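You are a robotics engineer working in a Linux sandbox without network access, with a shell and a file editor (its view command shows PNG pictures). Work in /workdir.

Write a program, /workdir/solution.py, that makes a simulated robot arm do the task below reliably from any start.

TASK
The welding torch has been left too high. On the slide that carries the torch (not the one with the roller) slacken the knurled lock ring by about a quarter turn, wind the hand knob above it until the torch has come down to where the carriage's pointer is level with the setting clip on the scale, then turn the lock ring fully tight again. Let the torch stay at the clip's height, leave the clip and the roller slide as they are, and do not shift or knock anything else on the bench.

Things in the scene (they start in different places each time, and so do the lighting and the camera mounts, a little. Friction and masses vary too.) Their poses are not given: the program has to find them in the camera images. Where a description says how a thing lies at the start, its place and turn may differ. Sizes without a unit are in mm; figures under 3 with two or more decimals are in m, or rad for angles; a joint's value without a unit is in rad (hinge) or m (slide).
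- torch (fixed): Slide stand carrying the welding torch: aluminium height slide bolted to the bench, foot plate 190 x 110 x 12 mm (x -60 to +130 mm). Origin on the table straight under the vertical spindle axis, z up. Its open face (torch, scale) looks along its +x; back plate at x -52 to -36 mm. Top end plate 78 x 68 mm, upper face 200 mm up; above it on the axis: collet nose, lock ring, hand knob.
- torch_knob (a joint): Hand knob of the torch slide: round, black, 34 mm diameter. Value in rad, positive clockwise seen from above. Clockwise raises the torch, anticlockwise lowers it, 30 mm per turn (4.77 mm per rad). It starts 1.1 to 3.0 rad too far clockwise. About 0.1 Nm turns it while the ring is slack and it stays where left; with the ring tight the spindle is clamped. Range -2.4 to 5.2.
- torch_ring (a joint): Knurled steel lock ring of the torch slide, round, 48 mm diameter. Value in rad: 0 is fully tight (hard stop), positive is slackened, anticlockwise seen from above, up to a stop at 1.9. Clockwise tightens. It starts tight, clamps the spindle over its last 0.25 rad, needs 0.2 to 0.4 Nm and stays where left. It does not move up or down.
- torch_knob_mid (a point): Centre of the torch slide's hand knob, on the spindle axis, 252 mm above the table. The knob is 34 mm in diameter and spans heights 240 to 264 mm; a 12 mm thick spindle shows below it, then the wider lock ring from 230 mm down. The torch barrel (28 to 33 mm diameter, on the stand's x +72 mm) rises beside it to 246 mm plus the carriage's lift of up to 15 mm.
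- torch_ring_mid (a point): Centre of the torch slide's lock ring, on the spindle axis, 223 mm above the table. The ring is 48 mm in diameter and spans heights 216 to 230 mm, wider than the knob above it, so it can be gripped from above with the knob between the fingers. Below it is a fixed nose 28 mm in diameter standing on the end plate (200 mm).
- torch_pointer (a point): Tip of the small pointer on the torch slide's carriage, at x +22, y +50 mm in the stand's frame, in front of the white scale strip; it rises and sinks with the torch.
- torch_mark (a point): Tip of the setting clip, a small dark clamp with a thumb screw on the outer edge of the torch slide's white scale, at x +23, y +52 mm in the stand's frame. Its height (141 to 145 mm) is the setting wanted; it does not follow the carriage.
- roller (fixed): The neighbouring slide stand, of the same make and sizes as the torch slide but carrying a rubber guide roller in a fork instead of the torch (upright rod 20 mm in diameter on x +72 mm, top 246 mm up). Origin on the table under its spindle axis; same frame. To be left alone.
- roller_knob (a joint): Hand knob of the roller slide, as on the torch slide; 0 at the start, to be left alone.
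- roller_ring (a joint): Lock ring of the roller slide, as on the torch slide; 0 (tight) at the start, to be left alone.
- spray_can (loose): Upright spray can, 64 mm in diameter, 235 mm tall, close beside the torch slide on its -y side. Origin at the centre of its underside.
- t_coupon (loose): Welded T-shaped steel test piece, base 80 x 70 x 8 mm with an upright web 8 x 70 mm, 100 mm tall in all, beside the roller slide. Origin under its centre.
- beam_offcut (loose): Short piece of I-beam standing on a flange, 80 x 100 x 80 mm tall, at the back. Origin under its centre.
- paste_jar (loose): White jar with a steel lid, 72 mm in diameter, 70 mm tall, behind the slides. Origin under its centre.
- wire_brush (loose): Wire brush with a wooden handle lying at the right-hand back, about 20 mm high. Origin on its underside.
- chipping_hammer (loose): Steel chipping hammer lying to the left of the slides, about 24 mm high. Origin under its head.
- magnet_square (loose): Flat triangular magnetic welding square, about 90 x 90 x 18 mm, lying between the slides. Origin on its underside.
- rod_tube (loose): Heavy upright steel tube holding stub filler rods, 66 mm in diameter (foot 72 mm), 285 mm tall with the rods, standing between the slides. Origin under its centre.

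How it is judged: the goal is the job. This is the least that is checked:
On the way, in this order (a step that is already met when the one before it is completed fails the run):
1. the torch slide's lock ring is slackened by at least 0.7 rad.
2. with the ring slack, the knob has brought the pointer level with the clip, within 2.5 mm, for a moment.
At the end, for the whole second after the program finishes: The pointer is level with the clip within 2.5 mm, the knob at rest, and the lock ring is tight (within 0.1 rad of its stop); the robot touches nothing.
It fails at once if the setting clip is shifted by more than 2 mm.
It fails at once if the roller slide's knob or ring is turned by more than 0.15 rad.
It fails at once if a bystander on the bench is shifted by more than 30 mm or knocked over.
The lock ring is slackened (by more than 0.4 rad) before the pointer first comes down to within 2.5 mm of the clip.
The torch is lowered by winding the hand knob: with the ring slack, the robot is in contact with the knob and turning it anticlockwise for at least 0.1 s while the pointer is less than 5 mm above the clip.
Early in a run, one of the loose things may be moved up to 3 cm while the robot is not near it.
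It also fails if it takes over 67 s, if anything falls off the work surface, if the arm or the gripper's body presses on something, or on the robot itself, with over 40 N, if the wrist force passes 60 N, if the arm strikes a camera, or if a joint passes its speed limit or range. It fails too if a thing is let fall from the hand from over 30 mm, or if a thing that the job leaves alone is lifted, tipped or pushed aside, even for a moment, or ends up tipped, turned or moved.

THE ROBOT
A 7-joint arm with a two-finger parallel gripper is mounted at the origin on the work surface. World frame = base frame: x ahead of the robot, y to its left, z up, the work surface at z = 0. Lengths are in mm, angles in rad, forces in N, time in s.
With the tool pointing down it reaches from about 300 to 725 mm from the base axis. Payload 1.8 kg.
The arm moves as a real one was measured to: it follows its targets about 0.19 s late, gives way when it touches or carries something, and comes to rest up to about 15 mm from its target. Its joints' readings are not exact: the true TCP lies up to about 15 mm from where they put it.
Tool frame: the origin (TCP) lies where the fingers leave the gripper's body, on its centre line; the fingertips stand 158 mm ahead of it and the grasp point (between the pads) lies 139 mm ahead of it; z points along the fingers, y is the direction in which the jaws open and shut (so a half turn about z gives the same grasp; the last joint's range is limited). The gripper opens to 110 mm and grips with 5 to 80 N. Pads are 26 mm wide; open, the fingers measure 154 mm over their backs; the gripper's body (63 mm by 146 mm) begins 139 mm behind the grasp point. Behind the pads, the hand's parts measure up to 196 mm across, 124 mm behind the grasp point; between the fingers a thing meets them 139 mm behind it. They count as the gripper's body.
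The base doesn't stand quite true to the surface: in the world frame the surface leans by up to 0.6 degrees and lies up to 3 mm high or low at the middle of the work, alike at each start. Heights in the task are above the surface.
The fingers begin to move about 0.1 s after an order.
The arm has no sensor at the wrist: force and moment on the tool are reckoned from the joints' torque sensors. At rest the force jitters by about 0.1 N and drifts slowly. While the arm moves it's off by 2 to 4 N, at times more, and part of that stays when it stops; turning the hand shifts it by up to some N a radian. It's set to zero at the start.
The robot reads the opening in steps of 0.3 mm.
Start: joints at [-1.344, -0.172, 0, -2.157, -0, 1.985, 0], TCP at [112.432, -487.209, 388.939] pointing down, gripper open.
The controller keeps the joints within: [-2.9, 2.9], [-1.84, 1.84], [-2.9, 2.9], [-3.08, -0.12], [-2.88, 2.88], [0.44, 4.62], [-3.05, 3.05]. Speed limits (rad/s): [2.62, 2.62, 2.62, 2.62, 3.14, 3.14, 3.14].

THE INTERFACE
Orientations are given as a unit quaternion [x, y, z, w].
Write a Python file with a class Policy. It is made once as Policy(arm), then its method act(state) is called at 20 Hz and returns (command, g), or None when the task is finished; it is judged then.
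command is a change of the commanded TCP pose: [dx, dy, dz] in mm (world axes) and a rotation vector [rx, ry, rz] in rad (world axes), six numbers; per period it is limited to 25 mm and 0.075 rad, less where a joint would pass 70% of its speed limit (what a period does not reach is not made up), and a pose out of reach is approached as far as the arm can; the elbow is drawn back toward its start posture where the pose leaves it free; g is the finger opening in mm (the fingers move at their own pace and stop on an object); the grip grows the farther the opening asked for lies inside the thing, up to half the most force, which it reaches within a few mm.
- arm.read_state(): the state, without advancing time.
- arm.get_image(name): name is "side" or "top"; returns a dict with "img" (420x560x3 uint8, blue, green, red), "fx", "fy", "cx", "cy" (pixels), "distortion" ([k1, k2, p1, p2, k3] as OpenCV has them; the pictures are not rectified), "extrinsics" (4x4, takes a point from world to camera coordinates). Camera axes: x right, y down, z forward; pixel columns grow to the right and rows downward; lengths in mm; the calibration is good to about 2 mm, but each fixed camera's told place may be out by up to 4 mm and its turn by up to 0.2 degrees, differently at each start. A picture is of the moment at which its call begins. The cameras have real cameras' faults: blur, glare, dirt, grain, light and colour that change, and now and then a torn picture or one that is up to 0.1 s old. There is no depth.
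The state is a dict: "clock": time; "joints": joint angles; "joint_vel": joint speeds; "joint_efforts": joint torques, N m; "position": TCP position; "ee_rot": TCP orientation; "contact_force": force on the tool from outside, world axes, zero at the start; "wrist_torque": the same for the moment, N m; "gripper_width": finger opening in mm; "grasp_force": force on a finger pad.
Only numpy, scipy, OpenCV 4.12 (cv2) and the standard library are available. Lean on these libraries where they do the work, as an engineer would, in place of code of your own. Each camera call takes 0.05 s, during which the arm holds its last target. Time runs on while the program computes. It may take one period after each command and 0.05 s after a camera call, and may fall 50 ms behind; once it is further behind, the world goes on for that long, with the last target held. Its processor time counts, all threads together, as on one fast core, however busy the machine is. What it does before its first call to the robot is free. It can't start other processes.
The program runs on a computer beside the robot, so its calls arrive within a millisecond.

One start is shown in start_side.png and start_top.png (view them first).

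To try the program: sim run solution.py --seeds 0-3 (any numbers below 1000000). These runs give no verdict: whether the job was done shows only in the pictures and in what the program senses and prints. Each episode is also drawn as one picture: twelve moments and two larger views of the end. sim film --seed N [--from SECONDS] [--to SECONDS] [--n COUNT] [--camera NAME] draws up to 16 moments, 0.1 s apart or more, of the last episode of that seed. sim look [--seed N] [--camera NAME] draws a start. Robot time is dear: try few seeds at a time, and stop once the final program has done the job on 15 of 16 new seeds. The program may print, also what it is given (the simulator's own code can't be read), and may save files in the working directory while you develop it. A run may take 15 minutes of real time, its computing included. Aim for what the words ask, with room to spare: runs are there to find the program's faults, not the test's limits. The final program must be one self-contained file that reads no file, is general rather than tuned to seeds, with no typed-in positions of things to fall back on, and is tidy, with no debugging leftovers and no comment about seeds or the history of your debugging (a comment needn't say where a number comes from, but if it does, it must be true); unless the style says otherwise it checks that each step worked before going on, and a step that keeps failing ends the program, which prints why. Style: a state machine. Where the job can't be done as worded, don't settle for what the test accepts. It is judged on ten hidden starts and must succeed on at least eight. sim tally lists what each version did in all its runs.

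View /workdir/start_side.png

View /workdir/start_top.png

```bash
cd /workdir; ls -la; sim --help; sim run --help; sim look --help; sim film --help; nproc; python3 -c "import matplotlib; print(matplotlib.__version__)"; python3 --version; pip list 2>/dev/null
```

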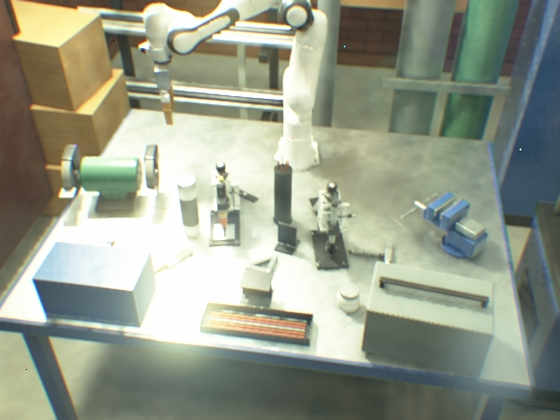

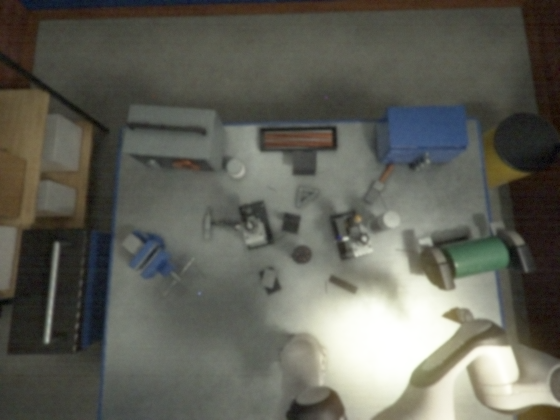

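```text
total 548
drwxr-xr-x  3 agent agent   4096 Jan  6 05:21 .
drwxr-xr-x 23 root  root    4096 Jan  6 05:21 ..
drwxr-xr-x  2 agent agent   4096 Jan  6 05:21 pics
-rw-r--r--  1 agent agent 269811 Jan  1  1970 start_side.png
-rw-r--r--  1 agent agent 276827 Jan  1  1970 start_top.png
usage: sim [-h] {run,look,film,tally} ...

positional arguments:
  {run,look,film,tally}

options:
  -h, --help            show this help message and exit
usage: sim run [-h] [--seeds SEEDS] [--film] program

positional arguments:
  program

options:
  -h, --help     show this help message and exit
  --seeds SEEDS
  --film
usage: sim look [-h] [--seed SEED] [--camera CAMERA]

options:
  -h, --help       show this help message and exit
  --seed SEED
  --camera CAMERA
usage: sim film [-h] [--seed SEED] [--from START] [--to STOP] [--n N]
                [--camera CAMERA]

options:
  -h, --help       show this help message and exit
  --seed SEED
  --from START
  --to STOP
  --n N
  --camera CAMERA
4
Python 3.13.15
Traceback (most recent call last):
  File "<string>", line 1, in <module>
    import matplotlib; print(matplotlib.__version__)
    ^^^^^^^^^^^^^^^^^
ModuleNotFoundError: No module named 'matplotlib'
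```

```bash
cd /workdir; python3 -c "
import cv2
s=cv2.imread('start_side.png');t=cv2.imread('start_top.png')
a=cv2.resize(s[140:290,170:370],None,fx=6,fy=6,interpolation=cv2.INTER_CUBIC)
b=cv2.resize(t[170:300,210:410],None,fx=6,fy=6,interpolation=cv2.INTER_CUBIC)
cv2.imwrite('a.png',a);cv2.imwrite('b.png',b)"; sim look --seed 1; sim look --seed 2 --camera side; ls pics; sim tally
```

View /workdir/a.png

View /workdir/b.png

```text
picture: /workdir/pics/look_1.png
picture: /workdir/pics/look_2.png
look_1.png
look_2.png
no runs yet
```

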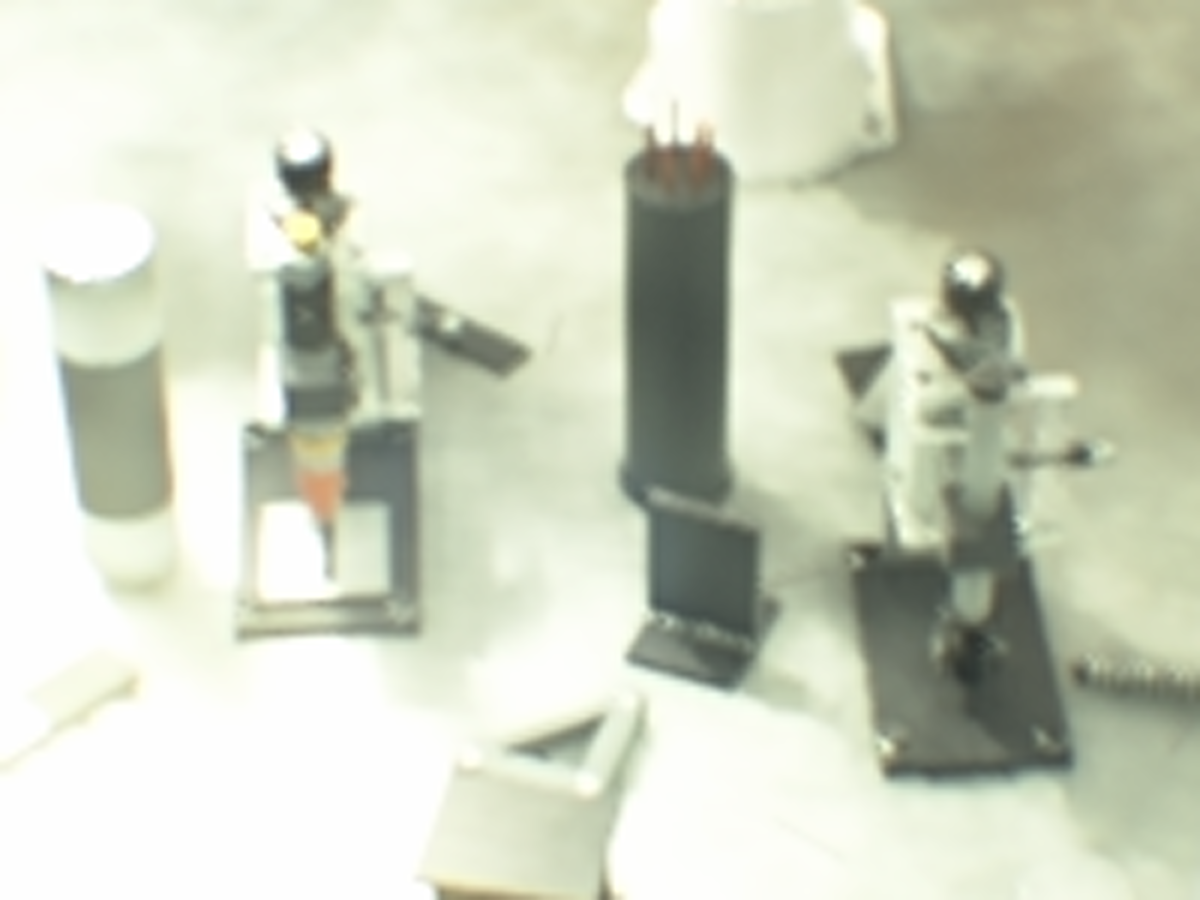

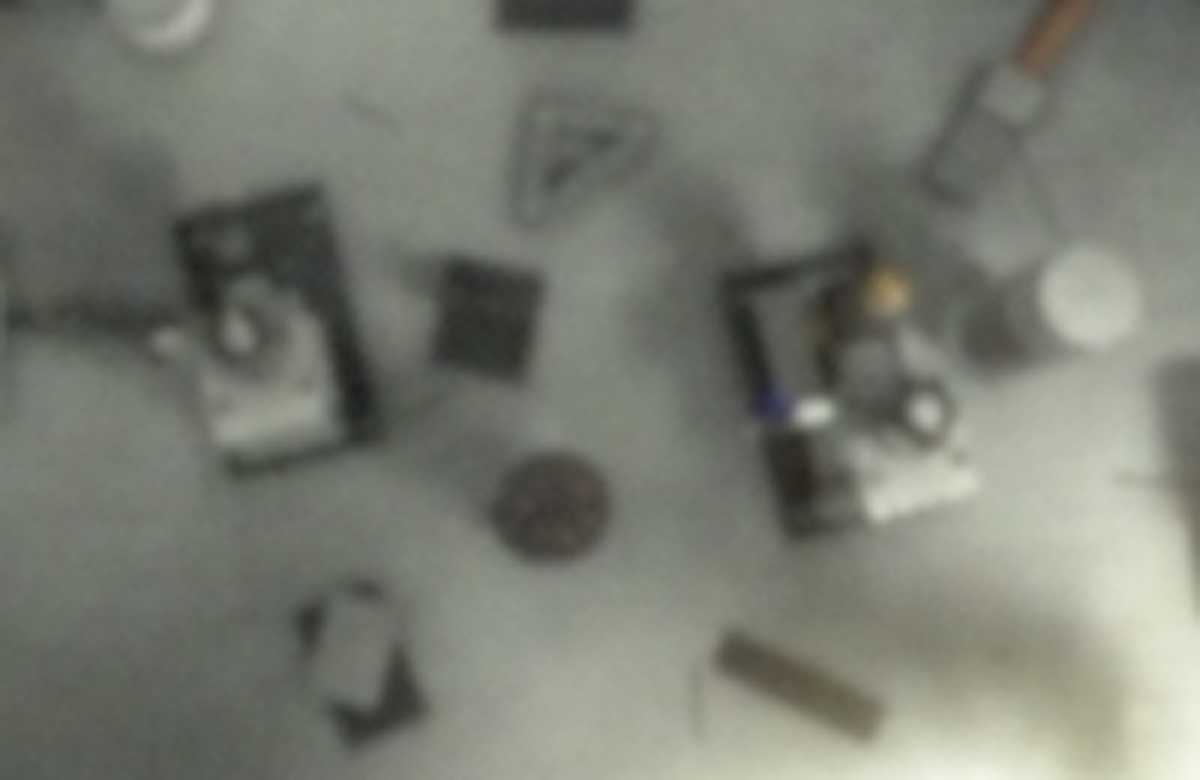

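View /workdir/pics/look_1.png

View /workdir/pics/look_2.png

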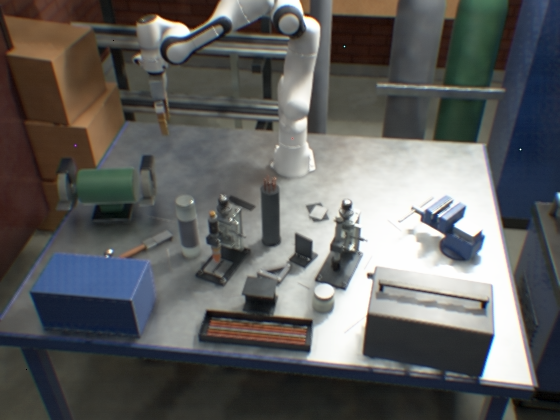

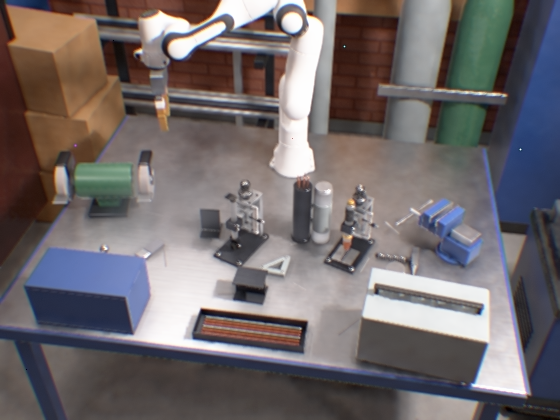

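```bash
cd /workdir; mkdir -p data; cat > cap.py <<'E'
import numpy as np, pickle, os, time
class Policy:
    def __init__(s, arm): s.arm=arm
    def act(s, st):
        out={'side':[], 'top':[], 'st':st}
        for i in range(16):
            for c in ('side','top'):
                out[c].append(s.arm.get_image(c))
        n=len([f for f in os.listdir('/workdir/data') if f.startswith('cap')])
        pickle.dump(out,open('/workdir/data/cap_%d.pkl'%n,'wb'))
        print(n, st)
        for c in ('side','top'):
            d=out[c][0]; E=np.array(d['extrinsics']); print(c,{k:v for k,v in d.items() if k not in('img','extrinsics')}, -E[:3,:3].T@E[:3,3], E[2,:3])
        return None
E
time sim run cap.py --seeds 0; ls data pics
```

```text
seed 0: ran (2.9 s)
  peaks (forces smoothed over 0.04 s; joint_speed as a share of its limit): {'wrist_N': 0.07, 'joint_speed': 0.0}
  printed:
    0 {'clock': 0.0, 'joints': array([-1.34400313e+00, -1.70248572e-01,  5.97127772e-06, -2.15627671e+00,
           -1.93855378e-07,  1.98496729e+00,  5.72981582e-06]), 'joint_vel': array([-1.28352527e-03, -6.21980689e-04, -1.01853617e-03,  1.21548550e-05,
            5.48575856e-04,  2.49224734e-03,  5.14664905e-04]), 'joint_efforts': array([-2.68401142e-02, -2.69230376e+01, -1.99402105e-01,  2.52061108e+01,
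            7.47878396e-01,  2.65397880e+00,  5.60180233e-02]), 'position': array([ 112.47835881, -487.40557503,  388.39898979]), 'ee_rot': array([ 7.82577115e-01, -6.22553434e-01, -4.15471042e-04, -3.29750692e-04]), 'contact_force': array([0., 0., 0.]), 'wrist_torque': array([-0.00139752, -0.00090397, -0.0021021 ]), 'grasp_force': 0.0, 'gripper_width': 110.432}
    side {'fx': 618.8874999999999, 'fy': 618.8874999999999, 'cx': 287.8125, 'cy': 217.2875, 'distortion': array([0.0956, 0.    , 0.    , 0.    , 0.    ])} [2094.72741268  249.03240128 1497.66557637] [-0.75400665 -0.1007665  -0.64909173]
    top {'fx': 304.59333333333336, 'fy': 304.59333333333336, 'cx': 287.24666666666667, 'cy': 210.52666666666667, 'distortion': array([0., 0., 0., 0., 0.])} [ 332.08539945   35.98356407 1297.02914982] [ 0.18371811  0.00857387 -0.98294158]
1 run
data:
cap_0.pkl

pics:
look_1.png
look_2.png

real	0m11.219s
user	0m0.012s
sys	0m0.015s
```

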